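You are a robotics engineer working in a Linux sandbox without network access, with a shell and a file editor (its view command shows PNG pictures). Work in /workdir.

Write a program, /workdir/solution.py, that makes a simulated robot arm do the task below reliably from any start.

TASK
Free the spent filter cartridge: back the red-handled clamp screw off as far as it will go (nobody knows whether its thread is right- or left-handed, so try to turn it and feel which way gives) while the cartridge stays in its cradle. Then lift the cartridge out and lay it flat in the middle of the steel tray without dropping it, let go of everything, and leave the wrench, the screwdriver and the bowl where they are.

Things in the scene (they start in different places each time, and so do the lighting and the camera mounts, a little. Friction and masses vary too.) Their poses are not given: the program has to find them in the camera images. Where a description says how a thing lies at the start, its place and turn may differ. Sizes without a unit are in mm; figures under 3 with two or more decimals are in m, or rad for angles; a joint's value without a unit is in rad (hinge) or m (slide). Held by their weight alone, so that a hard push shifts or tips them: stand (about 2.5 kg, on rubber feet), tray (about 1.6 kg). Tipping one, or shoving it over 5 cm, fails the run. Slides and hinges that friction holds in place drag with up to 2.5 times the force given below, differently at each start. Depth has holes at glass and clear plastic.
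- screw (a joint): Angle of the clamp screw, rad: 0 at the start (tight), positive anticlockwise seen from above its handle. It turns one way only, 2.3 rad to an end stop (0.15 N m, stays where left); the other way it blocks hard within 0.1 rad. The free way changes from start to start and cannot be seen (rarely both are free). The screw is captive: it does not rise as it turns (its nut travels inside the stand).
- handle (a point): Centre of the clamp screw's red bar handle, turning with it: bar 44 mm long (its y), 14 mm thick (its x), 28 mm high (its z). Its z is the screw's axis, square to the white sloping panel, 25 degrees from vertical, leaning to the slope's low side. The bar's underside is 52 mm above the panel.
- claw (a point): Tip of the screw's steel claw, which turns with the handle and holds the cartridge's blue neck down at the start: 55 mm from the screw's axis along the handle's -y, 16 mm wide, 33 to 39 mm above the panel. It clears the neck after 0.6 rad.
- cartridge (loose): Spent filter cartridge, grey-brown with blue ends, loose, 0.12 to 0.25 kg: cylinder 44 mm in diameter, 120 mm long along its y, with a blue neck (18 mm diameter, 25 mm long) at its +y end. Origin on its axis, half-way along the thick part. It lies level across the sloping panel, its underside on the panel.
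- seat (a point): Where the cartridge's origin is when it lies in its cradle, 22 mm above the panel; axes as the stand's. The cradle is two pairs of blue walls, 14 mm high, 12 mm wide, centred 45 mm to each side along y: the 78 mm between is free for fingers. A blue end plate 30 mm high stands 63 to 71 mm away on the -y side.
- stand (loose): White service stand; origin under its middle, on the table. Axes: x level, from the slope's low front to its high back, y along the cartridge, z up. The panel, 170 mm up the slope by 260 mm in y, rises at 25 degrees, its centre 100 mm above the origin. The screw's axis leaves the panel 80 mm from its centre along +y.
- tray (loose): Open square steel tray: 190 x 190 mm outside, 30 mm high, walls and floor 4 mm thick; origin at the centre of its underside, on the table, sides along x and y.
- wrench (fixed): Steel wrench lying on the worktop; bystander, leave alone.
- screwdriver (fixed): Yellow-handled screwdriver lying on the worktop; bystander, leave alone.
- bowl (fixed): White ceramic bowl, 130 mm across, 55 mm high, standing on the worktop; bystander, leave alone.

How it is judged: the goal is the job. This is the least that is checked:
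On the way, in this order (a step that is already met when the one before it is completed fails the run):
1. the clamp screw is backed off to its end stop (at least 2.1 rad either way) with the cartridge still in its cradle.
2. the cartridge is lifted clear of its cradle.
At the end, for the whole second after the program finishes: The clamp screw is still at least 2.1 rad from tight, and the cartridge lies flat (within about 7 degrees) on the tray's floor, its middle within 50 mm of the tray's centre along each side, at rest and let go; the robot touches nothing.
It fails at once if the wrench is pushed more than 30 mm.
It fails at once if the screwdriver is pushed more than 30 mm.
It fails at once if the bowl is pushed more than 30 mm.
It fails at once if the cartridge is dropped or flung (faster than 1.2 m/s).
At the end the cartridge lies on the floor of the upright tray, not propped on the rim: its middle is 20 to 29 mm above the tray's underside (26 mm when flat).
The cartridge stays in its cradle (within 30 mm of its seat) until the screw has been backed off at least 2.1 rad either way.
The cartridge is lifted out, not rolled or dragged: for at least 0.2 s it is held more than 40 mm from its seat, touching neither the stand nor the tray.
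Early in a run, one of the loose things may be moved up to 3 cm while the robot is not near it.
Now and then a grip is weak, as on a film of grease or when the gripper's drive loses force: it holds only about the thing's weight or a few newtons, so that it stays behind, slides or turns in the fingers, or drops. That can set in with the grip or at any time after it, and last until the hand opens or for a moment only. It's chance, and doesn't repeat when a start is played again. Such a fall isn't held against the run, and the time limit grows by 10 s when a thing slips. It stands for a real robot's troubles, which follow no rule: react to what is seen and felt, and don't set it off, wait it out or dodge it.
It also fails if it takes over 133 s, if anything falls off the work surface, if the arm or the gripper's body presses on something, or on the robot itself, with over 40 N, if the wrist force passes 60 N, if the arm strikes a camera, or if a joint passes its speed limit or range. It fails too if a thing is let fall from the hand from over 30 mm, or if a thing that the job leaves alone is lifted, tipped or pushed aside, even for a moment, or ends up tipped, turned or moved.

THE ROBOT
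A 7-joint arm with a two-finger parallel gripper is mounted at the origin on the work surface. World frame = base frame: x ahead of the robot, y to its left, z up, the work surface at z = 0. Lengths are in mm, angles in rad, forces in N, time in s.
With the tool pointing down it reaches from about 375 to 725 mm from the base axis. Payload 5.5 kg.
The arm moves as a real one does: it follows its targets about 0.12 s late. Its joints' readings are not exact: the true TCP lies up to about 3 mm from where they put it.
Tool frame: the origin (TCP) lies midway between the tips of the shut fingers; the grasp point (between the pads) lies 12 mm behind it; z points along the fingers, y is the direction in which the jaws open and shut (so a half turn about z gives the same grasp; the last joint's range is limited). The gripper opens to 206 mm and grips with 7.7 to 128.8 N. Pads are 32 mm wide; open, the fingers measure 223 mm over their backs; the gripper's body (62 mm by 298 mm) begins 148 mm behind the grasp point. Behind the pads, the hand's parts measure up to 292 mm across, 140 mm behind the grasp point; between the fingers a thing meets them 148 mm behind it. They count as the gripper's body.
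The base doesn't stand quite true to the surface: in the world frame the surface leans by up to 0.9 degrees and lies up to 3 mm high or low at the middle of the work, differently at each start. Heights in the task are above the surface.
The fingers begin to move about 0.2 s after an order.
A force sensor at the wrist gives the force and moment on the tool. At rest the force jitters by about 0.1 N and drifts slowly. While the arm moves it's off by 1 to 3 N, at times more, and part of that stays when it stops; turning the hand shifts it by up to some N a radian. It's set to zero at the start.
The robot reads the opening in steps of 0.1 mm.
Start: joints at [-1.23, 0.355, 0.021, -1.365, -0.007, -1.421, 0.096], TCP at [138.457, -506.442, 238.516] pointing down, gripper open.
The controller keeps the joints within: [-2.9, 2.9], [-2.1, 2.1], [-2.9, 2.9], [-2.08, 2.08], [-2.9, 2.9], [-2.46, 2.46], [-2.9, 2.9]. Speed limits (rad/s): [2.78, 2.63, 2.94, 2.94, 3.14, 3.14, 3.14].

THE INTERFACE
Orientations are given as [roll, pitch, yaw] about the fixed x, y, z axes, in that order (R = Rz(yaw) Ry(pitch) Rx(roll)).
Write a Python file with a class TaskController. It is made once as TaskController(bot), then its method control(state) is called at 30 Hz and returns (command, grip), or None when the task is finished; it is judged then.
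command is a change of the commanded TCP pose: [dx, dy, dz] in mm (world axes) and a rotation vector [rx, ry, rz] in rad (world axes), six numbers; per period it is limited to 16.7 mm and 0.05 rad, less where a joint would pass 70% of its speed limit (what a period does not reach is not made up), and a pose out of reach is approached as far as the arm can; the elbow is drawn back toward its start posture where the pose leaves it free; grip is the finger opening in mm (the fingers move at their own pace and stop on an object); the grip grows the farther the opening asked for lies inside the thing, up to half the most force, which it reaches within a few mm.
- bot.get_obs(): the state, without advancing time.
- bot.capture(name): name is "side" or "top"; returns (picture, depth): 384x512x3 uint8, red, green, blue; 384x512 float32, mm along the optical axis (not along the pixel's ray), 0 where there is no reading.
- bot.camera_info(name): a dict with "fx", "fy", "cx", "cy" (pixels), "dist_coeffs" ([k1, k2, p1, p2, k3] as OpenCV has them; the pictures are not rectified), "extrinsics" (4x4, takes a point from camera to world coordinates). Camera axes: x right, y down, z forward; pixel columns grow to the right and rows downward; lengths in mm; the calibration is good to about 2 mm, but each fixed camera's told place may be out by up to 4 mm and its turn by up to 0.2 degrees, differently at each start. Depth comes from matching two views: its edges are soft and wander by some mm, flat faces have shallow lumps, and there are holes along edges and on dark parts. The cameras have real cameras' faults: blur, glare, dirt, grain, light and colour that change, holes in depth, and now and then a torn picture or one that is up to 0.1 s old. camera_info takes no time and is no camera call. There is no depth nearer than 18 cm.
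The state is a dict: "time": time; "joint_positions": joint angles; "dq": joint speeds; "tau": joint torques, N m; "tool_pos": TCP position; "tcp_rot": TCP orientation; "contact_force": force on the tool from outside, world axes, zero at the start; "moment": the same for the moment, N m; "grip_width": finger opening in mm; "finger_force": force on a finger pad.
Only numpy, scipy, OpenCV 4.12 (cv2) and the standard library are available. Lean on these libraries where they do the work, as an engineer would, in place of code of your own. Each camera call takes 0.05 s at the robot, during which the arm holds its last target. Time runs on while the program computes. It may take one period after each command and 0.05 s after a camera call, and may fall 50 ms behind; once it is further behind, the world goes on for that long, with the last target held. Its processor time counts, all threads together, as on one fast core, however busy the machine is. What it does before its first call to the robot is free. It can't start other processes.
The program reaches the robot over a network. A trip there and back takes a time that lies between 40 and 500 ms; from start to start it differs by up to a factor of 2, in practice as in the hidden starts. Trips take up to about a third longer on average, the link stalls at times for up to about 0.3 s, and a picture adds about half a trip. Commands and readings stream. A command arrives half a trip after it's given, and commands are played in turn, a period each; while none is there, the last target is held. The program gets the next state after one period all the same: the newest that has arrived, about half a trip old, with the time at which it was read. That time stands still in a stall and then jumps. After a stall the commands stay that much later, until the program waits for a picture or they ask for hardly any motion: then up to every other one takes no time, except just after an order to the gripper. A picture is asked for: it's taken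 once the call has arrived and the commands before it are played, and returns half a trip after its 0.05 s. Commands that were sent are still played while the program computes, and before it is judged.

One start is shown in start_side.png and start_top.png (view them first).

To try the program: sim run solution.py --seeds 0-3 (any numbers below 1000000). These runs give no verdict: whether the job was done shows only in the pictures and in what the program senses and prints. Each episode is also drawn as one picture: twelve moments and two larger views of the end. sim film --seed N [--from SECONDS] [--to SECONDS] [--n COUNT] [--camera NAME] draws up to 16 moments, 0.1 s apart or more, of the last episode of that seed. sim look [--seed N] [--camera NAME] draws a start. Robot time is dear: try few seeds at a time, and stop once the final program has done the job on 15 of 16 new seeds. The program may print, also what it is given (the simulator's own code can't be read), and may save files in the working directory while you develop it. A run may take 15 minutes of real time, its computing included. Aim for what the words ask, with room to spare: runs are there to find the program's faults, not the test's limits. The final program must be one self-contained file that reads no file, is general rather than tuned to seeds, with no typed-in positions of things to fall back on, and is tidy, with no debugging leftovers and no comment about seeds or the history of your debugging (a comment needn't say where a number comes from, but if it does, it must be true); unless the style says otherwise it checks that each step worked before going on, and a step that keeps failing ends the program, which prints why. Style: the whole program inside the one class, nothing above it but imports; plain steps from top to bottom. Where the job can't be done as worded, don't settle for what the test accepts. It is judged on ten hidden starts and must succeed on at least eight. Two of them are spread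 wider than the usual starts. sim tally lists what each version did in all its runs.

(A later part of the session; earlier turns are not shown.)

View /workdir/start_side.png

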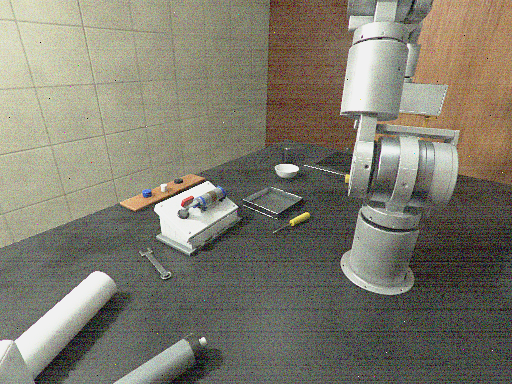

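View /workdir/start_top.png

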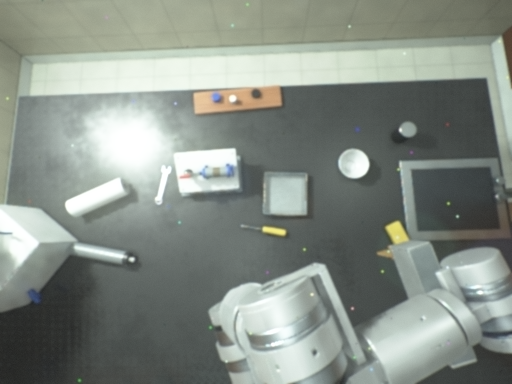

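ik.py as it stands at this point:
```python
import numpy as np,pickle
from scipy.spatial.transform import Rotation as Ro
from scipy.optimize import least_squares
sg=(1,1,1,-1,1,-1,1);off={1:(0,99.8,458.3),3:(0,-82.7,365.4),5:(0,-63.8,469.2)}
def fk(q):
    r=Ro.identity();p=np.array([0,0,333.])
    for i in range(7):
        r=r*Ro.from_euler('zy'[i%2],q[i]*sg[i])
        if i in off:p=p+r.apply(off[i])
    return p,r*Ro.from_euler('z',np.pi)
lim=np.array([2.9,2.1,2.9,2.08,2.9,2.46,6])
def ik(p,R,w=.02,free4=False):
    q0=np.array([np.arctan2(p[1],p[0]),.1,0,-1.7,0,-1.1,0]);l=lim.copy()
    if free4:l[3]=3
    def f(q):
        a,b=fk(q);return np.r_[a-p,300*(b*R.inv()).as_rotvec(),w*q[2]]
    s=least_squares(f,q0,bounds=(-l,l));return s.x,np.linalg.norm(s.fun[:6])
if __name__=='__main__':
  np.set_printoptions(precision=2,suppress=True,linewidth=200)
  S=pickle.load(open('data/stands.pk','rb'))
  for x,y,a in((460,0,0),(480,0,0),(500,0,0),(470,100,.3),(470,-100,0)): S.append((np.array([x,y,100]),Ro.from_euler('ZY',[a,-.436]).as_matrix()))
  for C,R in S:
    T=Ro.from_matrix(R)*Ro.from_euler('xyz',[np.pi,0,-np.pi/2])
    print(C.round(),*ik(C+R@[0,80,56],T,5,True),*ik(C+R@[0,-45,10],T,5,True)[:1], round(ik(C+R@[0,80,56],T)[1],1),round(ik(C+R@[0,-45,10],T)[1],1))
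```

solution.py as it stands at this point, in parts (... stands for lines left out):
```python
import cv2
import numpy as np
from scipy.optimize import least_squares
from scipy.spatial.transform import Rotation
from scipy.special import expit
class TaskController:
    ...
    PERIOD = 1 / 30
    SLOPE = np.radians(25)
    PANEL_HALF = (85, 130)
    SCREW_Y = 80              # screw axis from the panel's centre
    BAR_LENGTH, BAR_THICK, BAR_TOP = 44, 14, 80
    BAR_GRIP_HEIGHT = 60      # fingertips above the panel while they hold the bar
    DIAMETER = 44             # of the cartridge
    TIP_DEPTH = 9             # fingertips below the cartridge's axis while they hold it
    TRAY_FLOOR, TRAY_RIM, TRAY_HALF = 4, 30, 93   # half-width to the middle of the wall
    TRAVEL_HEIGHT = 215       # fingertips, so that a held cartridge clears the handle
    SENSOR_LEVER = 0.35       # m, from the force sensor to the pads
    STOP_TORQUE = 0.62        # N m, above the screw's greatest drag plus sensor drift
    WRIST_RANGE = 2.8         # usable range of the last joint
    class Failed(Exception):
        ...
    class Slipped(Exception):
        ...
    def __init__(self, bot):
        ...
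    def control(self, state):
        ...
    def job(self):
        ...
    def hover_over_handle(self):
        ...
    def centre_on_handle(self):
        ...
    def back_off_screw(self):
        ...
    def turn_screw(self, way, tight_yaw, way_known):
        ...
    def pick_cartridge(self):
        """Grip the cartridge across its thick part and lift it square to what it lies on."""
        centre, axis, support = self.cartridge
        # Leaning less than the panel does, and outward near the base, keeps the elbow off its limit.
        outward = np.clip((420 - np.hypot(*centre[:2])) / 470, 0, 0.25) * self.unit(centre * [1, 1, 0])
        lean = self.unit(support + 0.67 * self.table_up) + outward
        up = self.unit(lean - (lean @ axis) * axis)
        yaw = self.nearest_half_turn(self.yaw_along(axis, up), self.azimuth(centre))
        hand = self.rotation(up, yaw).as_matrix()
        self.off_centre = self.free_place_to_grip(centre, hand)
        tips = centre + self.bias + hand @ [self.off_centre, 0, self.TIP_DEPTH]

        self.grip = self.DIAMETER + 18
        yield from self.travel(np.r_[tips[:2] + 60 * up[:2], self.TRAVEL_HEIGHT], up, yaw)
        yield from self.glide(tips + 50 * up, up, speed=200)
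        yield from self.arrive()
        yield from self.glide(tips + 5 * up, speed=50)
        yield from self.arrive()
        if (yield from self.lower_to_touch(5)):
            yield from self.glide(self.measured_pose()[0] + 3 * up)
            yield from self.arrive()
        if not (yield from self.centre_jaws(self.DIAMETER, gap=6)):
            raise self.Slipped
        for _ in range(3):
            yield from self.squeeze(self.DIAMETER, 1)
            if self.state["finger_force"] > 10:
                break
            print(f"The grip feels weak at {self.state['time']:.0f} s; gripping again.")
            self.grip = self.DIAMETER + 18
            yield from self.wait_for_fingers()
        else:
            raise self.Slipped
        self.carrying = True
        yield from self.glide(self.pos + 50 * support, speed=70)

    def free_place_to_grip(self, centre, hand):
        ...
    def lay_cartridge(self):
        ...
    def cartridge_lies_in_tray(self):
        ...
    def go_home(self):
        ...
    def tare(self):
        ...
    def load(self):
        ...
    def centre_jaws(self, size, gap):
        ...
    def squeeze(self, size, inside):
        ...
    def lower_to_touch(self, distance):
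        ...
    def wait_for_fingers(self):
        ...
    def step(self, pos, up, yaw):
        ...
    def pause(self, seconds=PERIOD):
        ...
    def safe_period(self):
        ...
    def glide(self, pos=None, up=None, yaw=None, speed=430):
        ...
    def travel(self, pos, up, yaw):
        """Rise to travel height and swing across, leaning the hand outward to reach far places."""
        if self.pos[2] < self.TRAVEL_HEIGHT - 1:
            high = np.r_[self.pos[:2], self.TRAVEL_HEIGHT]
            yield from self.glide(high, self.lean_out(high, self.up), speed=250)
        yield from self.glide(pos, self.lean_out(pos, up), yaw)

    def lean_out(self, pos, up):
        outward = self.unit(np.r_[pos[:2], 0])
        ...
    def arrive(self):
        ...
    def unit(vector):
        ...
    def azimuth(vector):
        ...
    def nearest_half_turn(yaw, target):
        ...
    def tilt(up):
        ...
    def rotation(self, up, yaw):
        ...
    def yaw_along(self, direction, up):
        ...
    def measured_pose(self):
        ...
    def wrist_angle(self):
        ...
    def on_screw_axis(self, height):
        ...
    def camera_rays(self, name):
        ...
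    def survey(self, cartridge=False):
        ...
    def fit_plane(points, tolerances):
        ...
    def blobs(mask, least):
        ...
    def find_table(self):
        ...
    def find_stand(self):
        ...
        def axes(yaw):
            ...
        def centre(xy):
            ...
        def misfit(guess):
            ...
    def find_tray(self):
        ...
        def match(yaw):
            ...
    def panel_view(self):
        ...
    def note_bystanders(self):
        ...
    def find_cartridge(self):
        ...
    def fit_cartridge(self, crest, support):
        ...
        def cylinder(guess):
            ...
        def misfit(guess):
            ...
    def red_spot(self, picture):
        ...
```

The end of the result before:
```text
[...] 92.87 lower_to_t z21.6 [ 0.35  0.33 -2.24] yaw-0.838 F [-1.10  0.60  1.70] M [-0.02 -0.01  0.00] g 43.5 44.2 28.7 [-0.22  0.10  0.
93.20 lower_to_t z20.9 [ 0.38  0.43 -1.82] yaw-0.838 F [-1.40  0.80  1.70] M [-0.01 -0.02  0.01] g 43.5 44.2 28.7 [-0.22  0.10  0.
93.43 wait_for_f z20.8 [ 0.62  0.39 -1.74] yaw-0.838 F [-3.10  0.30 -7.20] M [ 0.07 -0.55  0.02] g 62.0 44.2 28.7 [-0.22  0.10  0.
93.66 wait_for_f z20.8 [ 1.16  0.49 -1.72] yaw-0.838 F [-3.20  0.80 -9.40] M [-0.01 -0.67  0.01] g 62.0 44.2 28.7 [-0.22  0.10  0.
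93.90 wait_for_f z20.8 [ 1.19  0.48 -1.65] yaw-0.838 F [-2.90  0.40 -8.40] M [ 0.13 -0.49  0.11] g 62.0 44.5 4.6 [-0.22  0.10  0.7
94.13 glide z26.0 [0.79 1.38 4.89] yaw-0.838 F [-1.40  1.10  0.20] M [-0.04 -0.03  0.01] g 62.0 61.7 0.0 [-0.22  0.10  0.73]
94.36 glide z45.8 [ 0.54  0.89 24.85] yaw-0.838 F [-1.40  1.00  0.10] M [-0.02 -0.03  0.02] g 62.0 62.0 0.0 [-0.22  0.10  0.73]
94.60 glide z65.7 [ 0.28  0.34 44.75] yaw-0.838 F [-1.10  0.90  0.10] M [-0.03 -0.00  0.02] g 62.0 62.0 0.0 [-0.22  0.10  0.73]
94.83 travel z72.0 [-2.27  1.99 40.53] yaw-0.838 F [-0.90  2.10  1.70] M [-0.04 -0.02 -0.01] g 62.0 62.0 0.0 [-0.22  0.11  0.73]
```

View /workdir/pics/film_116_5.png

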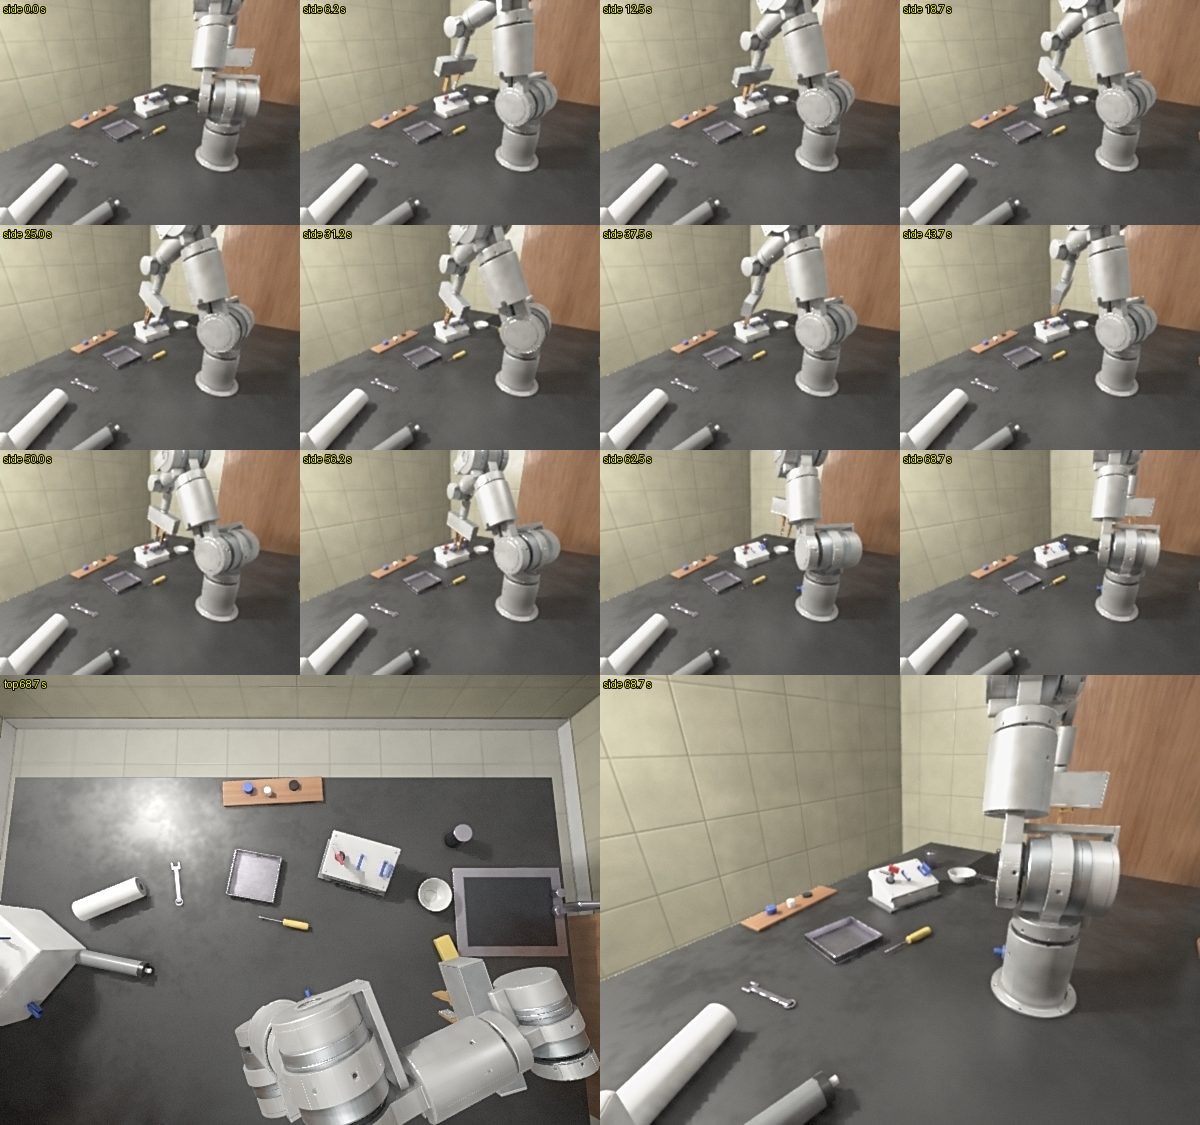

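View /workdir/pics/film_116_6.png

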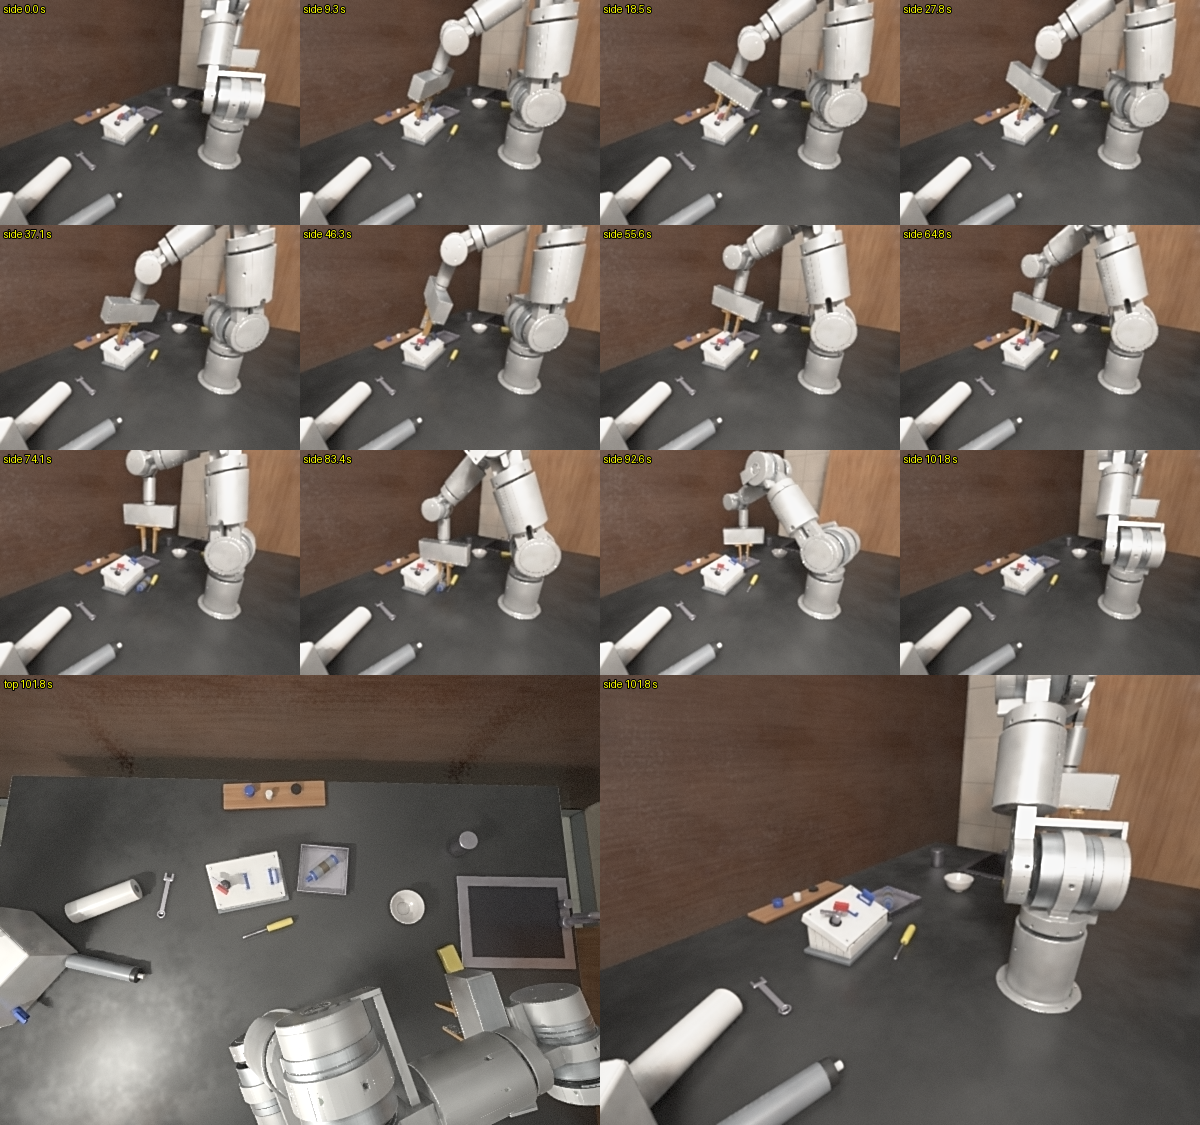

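```bash
cd /workdir; python3 - <<'E'
s=open('solution.py').read()
def rep(a,b):
    global s
    assert s.count(a)==1,a
    s=s.replace(a,b)
rep("""        yield from self.glide(self.pos + 50 * support, speed=70)
""","""        yield from self.rise(speed=130)
""")
rep("and lift it square to what it lies on.","and lift it straight up, so it stays over its place.")
rep('''        if self.pos[2] < self.TRAVEL_HEIGHT - 1:
            high = np.r_[self.pos[:2], self.TRAVEL_HEIGHT]
            yield from self.glide(high, self.lean_out(high, self.up), speed=250)
        yield from self.glide(pos, self.lean_out(pos, up), yaw)

    def lean_out(self, pos, up):
''','''        yield from self.rise()
        yield from self.glide(pos, self.lean_out(pos, up), yaw)

    def rise(self, speed=250):
        if self.pos[2] < self.TRAVEL_HEIGHT - 1:
            high = np.r_[self.pos[:2], self.TRAVEL_HEIGHT]
            yield from self.glide(high, self.lean_out(high, self.up), speed=speed)

    def lean_out(self, pos, up):
        """`up`, tipped towards the base as far as it takes to keep the wrist within reach."""
''')
rep('"""Rise to travel height and swing across, leaning the hand outward to reach far places."""','"""Rise to travel height and swing across."""')
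open('solution.py','w').write(s)
E
cat solution.py tail.py > dev.py; sim run dev.py --seeds 174,141,116,156,153,168 | grep -v drawn
```

```text
seed 174: ran (18.48 s, 0.19 s of it while the program computed)
  peaks (forces smoothed over 0.04 s; joint_speed as a share of its limit): {'wrist_N': 11.17, 'joint_speed': 0.73}
  printed:
    [S3 [480.  -55.5] -0.7] red [189.5 254.8] Gave up at 17 s: the arm cannot reach [417.  27. 233.].
    hover>17 F19 | 
     data/r_480_-60.pkl bias [0. 0. 0.] sink -5.0 tray [710.  142.   -4.5] cart-tray None
seed 141: ran (79.6 s, 0.47 s of it while the program computed)
  peaks (forces smoothed over 0.04 s; joint_speed as a share of its limit): {'wrist_N': 18.64, 'joint_speed': 0.73}
  printed:
    [S3 [ 489.2 -118.6] 8.3] red [178.8 260.4] red [178.8 260.3] hover>6 F17 | centr>25 F17 | The screw reached its end stop at +2.33 rad.
    back_>41 F20 | [S2 [ 487.4 -118.4] 8.8] go_ho>44 F5 | touch False 5.7 ff0 pick_>60 F7 | touch True 7.8 ff12 lay_c>70 F22 | [S2 [ 488.3 -118.7] 9.0] Done: the screw is backed off and the cartridge lies in the tray.
    go_ho>77 F5 | 
     data/r_490_-120.pkl bias [-0.2  2.5 -0. ] sink 0.5 tray [618.  282.    1.3] cart-tray [-4.9 -1.4 24.2]
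seed 116: ran (77.75 s, 0.61 s of it while the program computed)
  peaks (forces smoothed over 0.04 s; joint_speed as a share of its limit): {'wrist_N': 20.57, 'joint_speed': 0.4}
  printed:
    [S3 [545.3 307.3] 38.4] red [224.2 177.8] red [224.3 177.8] hover>7 F5 | centr>22 F10 | The screw reached its end stop at -2.31 rad.
    back_>37 F26 | [S2 [545.6 307.3] 39.0] go_ho>43 F4 | touch False 4.5 ff0 pick_>60 F4 | touch True 8.2 ff13 lay_c>70 F19 | [S2 [545.5 307. ] 39.2] Done: the screw is backed off and the cartridge lies in the tray.
    go_ho>75 F3 | 
     data/r_550_310.pkl bias [ 0.8 -6.4  0. ] sink -0.2 tray [ 678.  -138.    -0.3] cart-tray [10.1 -0.7 24.1]
seed 156: ran (84.02 s, 0.54 s of it while the program computed)
  peaks (forces smoothed over 0.04 s; joint_speed as a share of its limit): {'wrist_N': 26.31, 'joint_speed': 0.54}
  printed:
    [S3 [ 635.7 -275.5] -29.2] red [157.7 243.6] red [157.6 243.6] hover>6 F3 | centr>23 F8 | The screw reached its end stop at +2.31 rad.
    back_>45 F21 | [S2 [ 633.9 -276.3] -28.8] go_ho>48 F2 | touch False 4.5 ff0 pick_>64 F14 | touch True 8.4 ff12 lay_c>76 F29 | [S2 [ 634.1 -276. ] -29.2] Done: the screw is backed off and the cartridge lies in the tray.
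    go_ho>81 F2 | 
     data/r_630_-280.pkl bias [ 1.4  3.4 -0. ] sink -1.0 tray [534.  122.   -1.9] cart-tray [ 5.9 -2.  24.2]
seed 153: ran (84.75 s, 0.63 s of it while the program computed)
  peaks (forces smoothed over 0.04 s; joint_speed as a share of its limit): {'wrist_N': 23.74, 'joint_speed': 0.4}
  printed:
    [S3 [552.4 248. ] 13.6] red [215.9 177.3] red [216.  177.2] hover>7 F3 | centr>23 F10 | The screw reached its end stop at +2.35 rad.
    back_>45 F18 | [S2 [551.3 248.7] 14.8] go_ho>50 F5 | touch False 4.5 ff0 pick_>67 F5 | touch True 8.2 ff13 lay_c>77 F26 | [S2 [551.1 247.9] 14.5] Done: the screw is backed off and the cartridge lies in the tray.
    go_ho>82 F4 | 
     data/r_550_250.pkl bias [-1.2 -2.3  0. ] sink 0.2 tray [510.  -70.   -0.1] cart-tray [-0.2  0.3 24.6]
seed 168: ran (74.01 s, 0.46 s of it while the program computed)
  peaks (forces smoothed over 0.04 s; joint_speed as a share of its limit): {'wrist_N': 24.78, 'joint_speed': 0.67}
  printed:
    [S3 [512.  124.8] 31.3] red [201.7 227.6] red [201.7 227.6] hover>6 F3 | centr>21 F10 | The screw reached its end stop at +2.31 rad.
    back_>37 F32 | [S2 [511.9 124.7] 30.8] go_ho>41 F2 | touch False 4.2 ff0 pick_>57 F4 | touch True 7.9 ff12 lay_c>67 F23 | [S2 [512.4 125.1] 31.2] Done: the screw is backed off and the cartridge lies in the tray.
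    go_ho>71 F3 | 
     data/r_510_130.pkl bias [ 2.4 -2.  -0. ] sink 3.5 tray [ 626.  -218.    -0.5] cart-tray [-0.7  0.8 25.1]
6 run
```

```bash
cd /workdir; cat > lj.py <<'E'
import numpy as np,pickle,sys
np.set_printoptions(suppress=True,linewidth=220,precision=2,floatmode='fixed')
L,caps,info=pickle.load(open(sys.argv[1],'rb'));a,b,n=float(sys.argv[2]),float(sys.argv[3]),int(sys.argv[4])
for i,(st,tag,p,up,yaw,g) in enumerate(L):
    if a<st['time']<b and i%n==0: print('%.2f'%st['time'],tag.split('/')[-1][:10],p.round(),(st['tool_pos']-p).round(1),st['joint_positions'],st['contact_force'].round())
E
python3 lj.py data/r_480_-60.pkl 3.5 13 6; python3 lj.py data/r_490_-120.pkl 4 14 8;python3 lj.py data/r_490_-120.pkl 24 44 30
```

```bash
cd /workdir; cat > ik3.py <<'E'
from ik import *
np.set_printoptions(precision=2,suppress=True,linewidth=200)
rng=np.random.default_rng(0)
C=np.array([480,-55.5,100]);R=Ro.from_euler('ZY',[-.01,-.436]).as_matrix()
T=Ro.from_matrix(R)*Ro.from_euler('xyz',[np.pi,0,0])
for h in(150,90,60):
    p=C+R@[0,80,h];print(h,p)
    for q3 in np.arange(-1.6,1.7,.2):
        def f(q):
            a,b=fk(q);return np.r_[a-p,300*(b*T.inv()).as_rotvec(),300*(q[2]-q3)]
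        l=lim.copy();l[3]=3;out=set()
        for q1,q5 in((0,0),(-q3,.5),(-q3,-.5),(-q3*1.3,q3*-.6)):
            s=least_squares(f,[q1,.1,q3,-2.1,q5,-.7,0],bounds=(-l,l))
            if s.cost<1e-3: out.add(tuple(s.x.round(2)+0))
        print('  ',*[np.array(o) for o in out])
E
python3 ik3.py
```

```text
3.52 glide [ 420.00 -169.00  235.00] [ -84.70 -183.30    1.90] [-0.93  0.14  0.13 -1.64  0.10 -1.24  0.01] [-0.00  0.00 -0.00]
3.71 glide [ 429.00 -104.00  234.00] [ -53.80 -185.50    1.90] [-0.82  0.06  0.15 -1.75  0.12 -1.17 -0.01] [0.00 0.00 1.00]
3.92 glide [429.00 -50.00 234.00] [ -22.70 -167.00    1.60] [-0.69 -0.04  0.18 -1.87  0.14 -1.08 -0.02] [-1.00  1.00  2.00]
4.11 glide [425.00  -9.00 233.00] [  -1.60 -141.40    1.40] [-0.57 -0.13  0.22 -1.98  0.14 -1.00 -0.01] [-1.00  1.00  1.00]
4.32 glide [420.00  17.00 233.00] [   9.60 -102.70    1.00] [-0.36 -0.20  0.20 -2.07  0.10 -0.92  0.07] [-1.00  4.00  0.00]
4.52 glide [417.00  27.00 233.00] [ 13.80 -84.00   6.00] [ 0.03 -0.20 -0.04 -2.07 -0.02 -0.88  0.21] [-2.00  1.00  1.00]
4.72 arrive [417.00  27.00 233.00] [ 10.50 -62.90   5.20] [ 0.43 -0.19 -0.28 -2.07 -0.15 -0.87  0.38] [-1.00  2.00  1.00]
4.92 arrive [417.00  27.00 233.00] [  9.20 -49.60   4.10] [ 0.82 -0.20 -0.52 -2.07 -0.29 -0.87  0.57] [-1.00  2.00  1.00]
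5.12 arrive [417.00  27.00 233.00] [  7.10 -41.00   3.80] [ 1.10 -0.23 -0.67 -2.07 -0.39 -0.90  0.71] [-2.00  1.00  0.00]
5.32 arrive [417.00  27.00 233.00] [  6.50 -47.90   4.50] [ 1.09 -0.23 -0.68 -2.07 -0.39 -0.91  0.72] [-2.00  1.00  0.00]
5.52 arrive [417.00  27.00 233.00] [  5.70 -54.50   3.90] [ 1.08 -0.23 -0.68 -2.07 -0.40 -0.91  0.72] [-2.00  1.00  0.00]
5.70 arrive [417.00  27.00 233.00] [  5.50 -55.10   3.50] [ 1.08 -0.23 -0.68 -2.07 -0.40 -0.91  0.72] [-1.00  1.00  0.00]
5.91 arrive [417.00  27.00 233.00] [  5.40 -54.70   3.40] [ 1.08 -0.23 -0.68 -2.07 -0.40 -0.91  0.72] [-2.00  1.00  0.00]
6.12 arrive [423.00 -26.00 236.00] [-0.00 -0.20 -0.00] [ 1.08 -0.23 -0.68 -2.07 -0.40 -0.91  0.72] [-2.00  1.00  1.00]
6.32 arrive [423.00 -24.00 236.00] [-0.00 -2.20 -0.00] [ 1.08 -0.23 -0.68 -2.07 -0.40 -0.91  0.72] [-2.00  1.00  1.00]
6.52 arrive [423.00 -20.00 236.00] [ 0.10 -6.20  0.20] [ 1.08 -0.23 -0.68 -2.07 -0.40 -0.91  0.72] [-2.00  1.00  0.00]
6.71 arrive [422.00 -15.00 236.00] [  0.40 -12.90  -0.20] [ 1.11 -0.23 -0.70 -2.07 -0.41 -0.92  0.74] [-2.00  1.00  0.00]
6.92 arrive [422.00  -8.00 235.00] [  1.20 -17.30   0.60] [ 1.13 -0.23 -0.70 -2.07 -0.42 -0.92  0.75] [-2.00  1.00  1.00]
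7.12 arrive [421.00   0.00 235.00] [  2.90 -21.60   2.00] [ 1.14 -0.23 -0.70 -2.07 -0.42 -0.92  0.76] [-1.00  0.00  0.00]
7.31 arrive [420.00   8.00 234.00] [  5.00 -21.60   3.70] [ 1.17 -0.23 -0.70 -2.07 -0.43 -0.93  0.77] [-1.00  1.00  0.00]
7.52 arrive [419.00  15.00 234.00] [  7.40 -18.50   5.70] [ 1.21 -0.23 -0.70 -2.07 -0.45 -0.93  0.79] [-1.00  1.00  1.00]
7.71 arrive [418.00  21.00 233.00] [  9.10 -18.10   6.70] [ 1.24 -0.23 -0.71 -2.07 -0.46 -0.94  0.81] [-2.00  0.00  0.00]
7.92 arrive [418.00  25.00 233.00] [ 10.50 -15.30   7.70] [ 1.28 -0.24 -0.71 -2.07 -0.48 -0.95  0.84] [-1.00  1.00  1.00]
8.12 arrive [417.00  27.00 233.00] [ 11.40 -10.80   8.60] [ 1.32 -0.24 -0.72 -2.07 -0.49 -0.95  0.85] [-2.00  1.00  1.00]
8.32 arrive [417.00  27.00 233.00] [11.80 -5.70  9.30] [ 1.35 -0.24 -0.72 -2.07 -0.50 -0.96  0.87] [-2.00  1.00  1.00]
8.51 arrive [417.00  27.00 233.00] [12.00 -2.10  9.60] [ 1.36 -0.24 -0.73 -2.07 -0.51 -0.96  0.88] [-2.00  1.00  1.00]
8.72 arrive [417.00  27.00 233.00] [12.20 -1.20  9.90] [ 1.38 -0.24 -0.73 -2.07 -0.52 -0.97  0.89] [-2.00  1.00  1.00]
8.92 arrive [417.00  27.00 233.00] [12.00 -0.30  9.70] [ 1.39 -0.24 -0.74 -2.07 -0.52 -0.97  0.90] [-2.00  1.00  0.00]
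9.12 arrive [417.00  27.00 233.00] [12.00 -0.30  9.70] [ 1.39 -0.24 -0.74 -2.07 -0.52 -0.97  0.90] [-2.00  1.00  0.00]
9.32 arrive [417.00  27.00 233.00] [12.00 -0.30  9.70] [ 1.39 -0.24 -0.74 -2.07 -0.52 -0.97  0.90] [-2.00  1.00  1.00]
9.52 arrive [417.00  27.00 233.00] [12.00 -0.30  9.70] [ 1.39 -0.24 -0.74 -2.07 -0.52 -0.97  0.90] [-2.00  1.00  1.00]
9.72 arrive [417.00  27.00 233.00] [12.10 -0.70  9.80] [ 1.39 -0.24 -0.74 -2.07 -0.52 -0.97  0.90] [-2.00  1.00  0.00]
9.92 arrive [427.00  27.00 241.00] [ 2.80 -0.20  2.30] [ 1.39 -0.24 -0.74 -2.07 -0.52 -0.97  0.90] [-2.00  1.00  0.00]
10.12 arrive [421.00  27.00 236.00] [ 8.70 -0.30  7.10] [ 1.39 -0.24 -0.74 -2.07 -0.52 -0.97  0.90] [-2.00  1.00  0.00]
10.31 arrive [417.00  27.00 233.00] [12.20 -0.60 10.00] [ 1.39 -0.24 -0.74 -2.07 -0.52 -0.97  0.90] [-2.00  1.00  0.00]
10.52 arrive [417.00  27.00 233.00] [12.30 -1.60 10.20] [ 1.39 -0.24 -0.74 -2.07 -0.52 -0.97  0.90] [-1.00  1.00 -0.00]
10.72 arrive [417.00  27.00 233.00] [12.30  0.90 10.50] [ 1.40 -0.24 -0.74 -2.07 -0.52 -0.97  0.91] [-2.00  1.00  0.00]
10.92 arrive [417.00  27.00 233.00] [12.20  3.00 10.60] [ 1.41 -0.24 -0.74 -2.07 -0.53 -0.98  0.91] [-2.00  1.00  0.00]
11.11 arrive [417.00  27.00 233.00] [12.10  2.40 10.40] [ 1.41 -0.24 -0.74 -2.07 -0.53 -0.98  0.91] [-2.00  1.00  0.00]
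11.31 arrive [417.00  27.00 233.00] [12.10  1.60 10.20] [ 1.41 -0.24 -0.74 -2.07 -0.53 -0.98  0.91] [-2.00  1.00  0.00]
11.52 arrive [417.00  27.00 233.00] [12.10  1.50 10.20] [ 1.41 -0.24 -0.74 -2.07 -0.53 -0.98  0.91] [-2.00  1.00  1.00]
11.72 arrive [417.00  27.00 233.00] [12.10  1.50 10.10] [ 1.41 -0.24 -0.74 -2.07 -0.53 -0.98  0.91] [-2.00  1.00  0.00]
11.92 arrive [429.00  29.00 243.00] [0.30 0.00 0.30] [ 1.41 -0.24 -0.74 -2.07 -0.53 -0.98  0.91] [-2.00  1.00  0.00]
12.12 arrive [425.00  28.00 239.00] [4.60 0.50 3.80] [ 1.41 -0.24 -0.74 -2.07 -0.53 -0.98  0.91] [-2.00  1.00  0.00]
12.31 arrive [419.00  28.00 235.00] [10.10  1.20  8.50] [ 1.41 -0.24 -0.74 -2.07 -0.53 -0.98  0.91] [-2.00  1.00  1.00]
12.52 arrive [417.00  27.00 233.00] [12.10  1.50 10.10] [ 1.41 -0.24 -0.74 -2.07 -0.53 -0.98  0.91] [-2.00  1.00  0.00]
12.72 arrive [417.00  27.00 233.00] [12.10  1.50 10.10] [ 1.41 -0.24 -0.74 -2.07 -0.53 -0.98  0.91] [-2.00  1.00  0.00]
12.91 arrive [417.00  27.00 233.00] [12.10  1.50 10.10] [ 1.41 -0.24 -0.74 -2.07 -0.53 -0.98  0.91] [-2.00  1.00  0.00]
4.02 glide [416.00 -61.00 238.00] [  -7.40 -107.00    0.30] [-0.70 -0.11  0.18 -1.93  0.26 -1.06 -0.43] [ 0.00 -3.00 -0.00]
4.28 arrive [415.00 -49.00 238.00] [  2.20 -48.80   0.30] [-0.54 -0.21  0.18 -2.04  0.28 -0.98 -0.48] [ 2.00 -1.00 -1.00]
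4.55 arrive [415.00 -49.00 238.00] [  3.30 -10.70   4.20] [-0.10 -0.23 -0.07 -2.07  0.16 -0.90 -0.36] [ 0.00 -2.00 -0.00]
4.82 arrive [415.00 -49.00 238.00] [2.30 9.50 3.90] [ 0.21 -0.23 -0.26 -2.07  0.06 -0.86 -0.25] [ 0.00 -1.00 -1.00]
5.08 arrive [415.00 -49.00 238.00] [ 1.20 -2.60  2.50] [ 0.19 -0.22 -0.26 -2.07  0.06 -0.86 -0.24] [ 0.00 -3.00 -1.00]
5.35 arrive [415.00 -49.00 238.00] [ 0.90 -3.80  1.30] [ 0.19 -0.22 -0.26 -2.07  0.05 -0.86 -0.24] [ 0.00 -2.00 -1.00]
5.62 arrive [415.00 -49.00 238.00] [ 1.00 -3.20  1.20] [ 0.19 -0.22 -0.26 -2.07  0.05 -0.86 -0.24] [ 0.00 -3.00 -1.00]
5.88 arrive [416.00 -50.00 238.00] [ 0.80 -2.40  1.00] [ 0.19 -0.22 -0.26 -2.07  0.05 -0.86 -0.24] [ 1.00 -2.00 -1.00]
6.15 arrive [415.00 -49.00 238.00] [ 0.80 -2.70  1.10] [ 0.19 -0.22 -0.26 -2.07  0.05 -0.86 -0.24] [ 0.00 -2.00 -1.00]
6.42 arrive [415.00 -49.00 238.00] [ 0.20 -2.50  0.40] [ 0.26 -0.22 -0.30 -2.07  0.03 -0.86 -0.21] [ 0.00 -3.00 -1.00]
7.32 glide [417.00 -49.00 234.00] [-1.80 -0.50  3.80] [ 0.28 -0.22 -0.32 -2.07  0.02 -0.86 -0.20] [ 1.00 -3.00 -0.00]
7.58 glide [423.00 -48.00 222.00] [-7.40 -1.30 16.10] [ 0.28 -0.22 -0.32 -2.07  0.02 -0.86 -0.20] [ 0.00 -3.00 -1.00]
7.85 glide [430.00 -47.00 205.00] [-12.00  -3.40  29.70] [ 0.34 -0.21 -0.36 -2.07  0.00 -0.84 -0.17] [ 0.00 -3.00 -1.00]
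8.12 glide [437.00 -46.00 191.00] [-13.00  -3.10  31.90] [ 0.57 -0.17 -0.54 -2.07 -0.04 -0.79 -0.10] [ 0.00 -2.00 -0.00]
8.38 glide [440.00 -45.00 184.00] [-8.90 -2.00 22.90] [ 0.86 -0.12 -0.77 -2.07 -0.07 -0.72 -0.04] [ 1.00 -4.00 -1.00]
8.65 arrive [440.00 -45.00 183.00] [-5.90  1.50  5.20] [ 0.89 -0.03 -0.84 -2.07  0.05 -0.67 -0.15] [-0.00 -3.00 -1.00]
8.92 arrive [440.00 -45.00 183.00] [-6.10  0.60 -5.10] [ 0.86  0.02 -0.85 -2.07  0.12 -0.65 -0.23] [ 0.00 -2.00 -2.00]
9.18 arrive [440.00 -45.00 183.00] [-6.30 -0.20 -5.40] [ 0.85  0.02 -0.86 -2.07  0.13 -0.64 -0.23] [-0.00 -2.00 -2.00]
9.45 arrive [440.00 -45.00 183.00] [-2.20 -0.10 -2.00] [ 0.85  0.02 -0.86 -2.07  0.13 -0.64 -0.23] [ 0.00 -2.00 -1.00]
9.72 arrive [440.00 -45.00 183.00] [-1.30 -0.10 -1.20] [ 0.85  0.02 -0.86 -2.06  0.13 -0.64 -0.23] [ 0.00 -2.00 -1.00]
9.98 glide [442.00 -45.00 180.00] [-2.60 -0.30  2.70] [ 0.85  0.02 -0.86 -2.06  0.13 -0.64 -0.23] [ 0.00 -2.00 -1.00]
10.25 glide [449.00 -44.00 165.00] [-9.30 -1.40 17.70] [ 0.85  0.02 -0.86 -2.06  0.13 -0.64 -0.23] [ 0.00 -2.00 -1.00]
10.52 glide [453.00 -43.00 156.00] [-10.90  -1.90  24.70] [ 0.83  0.03 -0.86 -2.06  0.17 -0.63 -0.28] [ 0.00 -3.00  1.00]
10.78 arrive [453.00 -43.00 156.00] [-4.40 -3.60  9.70] [ 0.74  0.10 -0.82 -2.06  0.29 -0.61 -0.41] [ 0.00 -2.00 -1.00]
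11.05 arrive [453.00 -43.00 156.00] [-0.10 -3.30  0.80] [ 0.69  0.13 -0.79 -2.06  0.35 -0.59 -0.47] [ 0.00 -3.00 -1.00]
11.31 arrive [453.00 -43.00 156.00] [ 0.40 -1.80  0.60] [ 0.69  0.13 -0.79 -2.06  0.35 -0.59 -0.47] [ 0.00 -3.00 -1.00]
11.58 centre_jaw [453.00 -43.00 156.00] [ 0.30 -0.90  0.40] [ 0.69  0.13 -0.79 -2.06  0.35 -0.59 -0.47] [ 0.00 -3.00 -1.00]
11.68 centre_jaw [453.00 -43.00 156.00] [-0.20 -0.50 -0.00] [ 0.69  0.13 -0.79 -2.06  0.35 -0.59 -0.47] [ 1.00 -2.00 -1.00]
12.12 centre_jaw [453.00 -43.00 156.00] [-0.70 -0.10 -0.70] [ 0.69  0.13 -0.79 -2.06  0.35 -0.59 -0.47] [ 1.00 -2.00 -1.00]
12.38 centre_jaw [453.00 -43.00 156.00] [-0.70 -0.10 -0.70] [ 0.69  0.13 -0.79 -2.06  0.35 -0.59 -0.47] [ 0.00 -2.00 -1.00]
12.65 centre_jaw [453.00 -43.00 156.00] [-0.70 -0.10 -0.70] [ 0.69  0.13 -0.79 -2.06  0.35 -0.59 -0.47] [ 0.00 -3.00 -1.00]
12.92 centre_jaw [453.00 -43.00 156.00] [-1.00 -0.10 -0.90] [ 0.69  0.13 -0.79 -2.06  0.35 -0.59 -0.47] [ 1.00 -2.00 -1.00]
13.18 centre_jaw [453.00 -43.00 156.00] [-1.00 -0.10 -0.90] [ 0.69  0.13 -0.79 -2.06  0.35 -0.59 -0.47] [ 0.00 -3.00 -1.00]
13.45 centre_jaw [453.00 -43.00 156.00] [-1.00 -0.10 -0.90] [ 0.69  0.13 -0.79 -2.06  0.35 -0.59 -0.47] [ 1.00 -3.00 -1.00]
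13.72 centre_jaw [453.00 -43.00 156.00] [-1.00 -0.10 -0.90] [ 0.69  0.13 -0.79 -2.06  0.35 -0.59 -0.47] [ 1.00 -3.00 -1.00]
13.99 centre_jaw [453.00 -43.00 156.00] [-1.00 -0.10 -0.90] [ 0.69  0.13 -0.79 -2.06  0.35 -0.59 -0.47] [ 0.00 -2.00 -1.00]
24.52 centre_jaw [452.00 -41.00 156.00] [ 0.10  0.00 -0.30] [ 0.86  0.39 -1.16 -1.97  0.81 -0.73  0.68] [ 5.00  1.00 -4.00]
25.52 squeeze [452.00 -41.00 156.00] [ 0.10  0.20 -0.20] [ 0.86  0.39 -1.16 -1.97  0.81 -0.73  0.68] [ 2.00 -2.00  1.00]
26.52 turn_screw [452.00 -41.00 156.00] [-0.30  0.20 -0.40] [ 0.86  0.39 -1.16 -1.97  0.81 -0.73  0.68] [5.00 0.00 1.00]
27.52 turn_screw [453.00 -41.00 156.00] [-2.00 -0.10 -0.30] [ 0.86  0.38 -1.16 -1.97  0.80 -0.73  0.65] [ 5.00  0.00 -3.00]
28.52 turn_screw [453.00 -41.00 157.00] [-1.70  0.10 -0.60] [ 0.86  0.37 -1.15 -1.98  0.78 -0.72  0.62] [-3.00 -3.00  8.00]
29.52 turn_screw [453.00 -41.00 157.00] [-1.60  0.30 -0.80] [ 0.86  0.37 -1.14 -1.98  0.77 -0.72  0.59] [-2.00 -2.00  4.00]
30.52 turn_screw [453.00 -42.00 157.00] [-1.40  0.60 -0.90] [ 0.86  0.36 -1.13 -1.98  0.75 -0.71  0.56] [-1.00 -4.00  2.00]
31.52 turn_screw [452.00 -42.00 157.00] [-1.10  1.10 -0.80] [ 0.86  0.32 -1.09 -1.99  0.69 -0.69  0.44] [-1.00 -7.00  1.00]
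32.52 turn_screw [453.00 -42.00 157.00] [-0.90  1.50 -0.70] [ 0.83  0.25 -1.01 -2.01  0.57 -0.64  0.16] [ 1.00 -5.00  1.00]
33.52 turn_screw [453.00 -42.00 157.00] [-0.80  1.40 -0.80] [ 0.79  0.19 -0.92 -2.03  0.46 -0.61 -0.14] [2.00 1.00 2.00]
34.52 turn_screw [453.00 -42.00 157.00] [-0.90  1.50 -0.80] [ 0.74  0.15 -0.85 -2.05  0.38 -0.60 -0.47] [3.00 1.00 0.00]
35.52 turn_screw [453.00 -42.00 157.00] [-1.10  1.60 -1.00] [ 0.71  0.13 -0.80 -2.06  0.35 -0.59 -0.84] [3.00 2.00 2.00]
36.52 turn_screw [453.00 -41.00 158.00] [-1.30  1.50 -1.10] [ 0.70  0.12 -0.79 -2.06  0.33 -0.59 -1.08] [3.00 3.00 1.00]
37.51 turn_screw [453.00 -41.00 158.00] [-1.50  1.10 -1.20] [ 0.70  0.12 -0.79 -2.07  0.33 -0.59 -1.12] [ 4.00  5.00 -0.00]
38.52 turn_screw [453.00 -40.00 158.00] [-1.60  0.40 -1.20] [ 0.70  0.12 -0.79 -2.07  0.33 -0.59 -1.16] [ 4.00  7.00 -1.00]
39.52 turn_screw [453.00 -40.00 158.00] [-1.80 -0.80 -1.30] [ 0.70  0.12 -0.79 -2.07  0.33 -0.59 -1.19] [2.00 7.00 2.00]
40.52 wait_for_f [453.00 -40.00 158.00] [-0.90  0.30 -1.10] [ 0.71  0.12 -0.79 -2.07  0.32 -0.59 -1.22] [ 2.00 -3.00 -0.00]
41.52 travel [433.00 -43.00 211.00] [  7.70  -1.40 -27.80] [ 0.92  0.02 -0.89 -2.07  0.11 -0.64 -0.97] [ 1.00 -3.00 -1.00]
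42.52 travel [ 422.00 -172.00  221.00] [  9.70 113.10  -4.90] [ 0.88 -0.07 -0.86 -2.00  0.02 -0.77 -0.86] [ 2.00 -3.00  0.00]
43.52 travel [ 249.00 -440.00  233.00] [117.80 133.20  -5.50] [-0.21  0.41 -0.79 -1.50  0.50 -1.27 -0.91] [ 0.00 -2.00 -1.00]
```

```text
150 [417.46  25.13 235.97]
  
  
  
  
  
   [ 1.22 -0.29 -0.6  -2.15 -0.52 -0.93  0.88]
   [ 0.9  -0.26 -0.4  -2.16 -0.4  -0.87  0.7 ]
   [ 0.61 -0.27 -0.2  -2.18 -0.3  -0.84  0.57]
   [ 0.33 -0.29  0.   -2.2  -0.19 -0.83  0.44]
   [ 0.06 -0.33  0.2  -2.23 -0.07 -0.82  0.31]
   [-0.22 -0.39  0.4  -2.25  0.09 -0.83  0.15]
   [-0.53 -0.47  0.6  -2.25  0.3  -0.86 -0.06]
   [-0.95 -0.64  0.8  -2.24  0.62 -0.98 -0.4 ]
  
  
  
  
90 [442.79  24.88 181.58]
   [ 2.26  0.07 -1.6  -2.19 -0.34 -0.64  0.92] [ 1.19  0.81 -1.6  -1.94  1.15 -1.01 -0.78]
   [ 1.99  0.04 -1.4  -2.17 -0.35 -0.63  0.86] [ 1.39  0.52 -1.4  -1.98  0.73 -0.71 -0.34]
  
   [ 1.5  -0.03 -1.   -2.17 -0.4  -0.64  0.79]
   [ 1.25 -0.05 -0.8  -2.18 -0.38 -0.63  0.72]
   [ 1.   -0.08 -0.6  -2.2  -0.36 -0.63  0.66]
   [ 0.76 -0.1  -0.4  -2.23 -0.33 -0.63  0.6 ]
   [ 0.53 -0.14 -0.2  -2.26 -0.29 -0.62  0.53]
   [ 0.29 -0.17  0.   -2.29 -0.22 -0.62  0.46]
   [ 0.06 -0.21  0.2  -2.32 -0.13 -0.62  0.37]
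   [-0.17 -0.26  0.4  -2.34 -0.01 -0.62  0.26]
   [-0.41 -0.32  0.6  -2.36  0.15 -0.62  0.12]
   [-0.67 -0.41  0.8  -2.36  0.37 -0.66 -0.08]
   [-1.04 -0.58  1.   -2.35  0.71 -0.78 -0.43]
  
  
  
60 [455.46  24.75 154.39]
   [ 1.07  0.92 -1.6  -1.95  1.31 -1.08 -0.93] [ 2.34 -0.07 -1.6  -2.25 -0.61 -0.65  1.19]
   [ 2.15 -0.17 -1.4  -2.25 -0.73 -0.72  1.25] [ 1.21  0.67 -1.4  -1.97  1.01 -0.79 -0.65]
   [ 1.29  0.43 -1.2  -2.03  0.58 -0.57 -0.21]
   [ 1.28  0.22 -1.   -2.12  0.09 -0.49  0.27]
   [ 1.13  0.1  -0.8  -2.18 -0.16 -0.49  0.49]
   [ 0.93  0.03 -0.6  -2.21 -0.26 -0.5   0.55]
   [ 0.71 -0.02 -0.4  -2.25 -0.29 -0.51  0.55]
   [ 0.49 -0.06 -0.2  -2.29 -0.28 -0.51  0.52]
   [ 0.28 -0.1   0.   -2.32 -0.25 -0.51  0.48]
   [ 0.06 -0.14  0.2  -2.36 -0.18 -0.51  0.42]
   [-0.15 -0.19  0.4  -2.38 -0.09 -0.51  0.34]
   [-0.36 -0.24  0.6  -2.41  0.05 -0.51  0.23]
   [-0.59 -0.31  0.8  -2.42  0.23 -0.52  0.07]
   [-0.85 -0.41  1.   -2.41  0.5  -0.57 -0.17]
```

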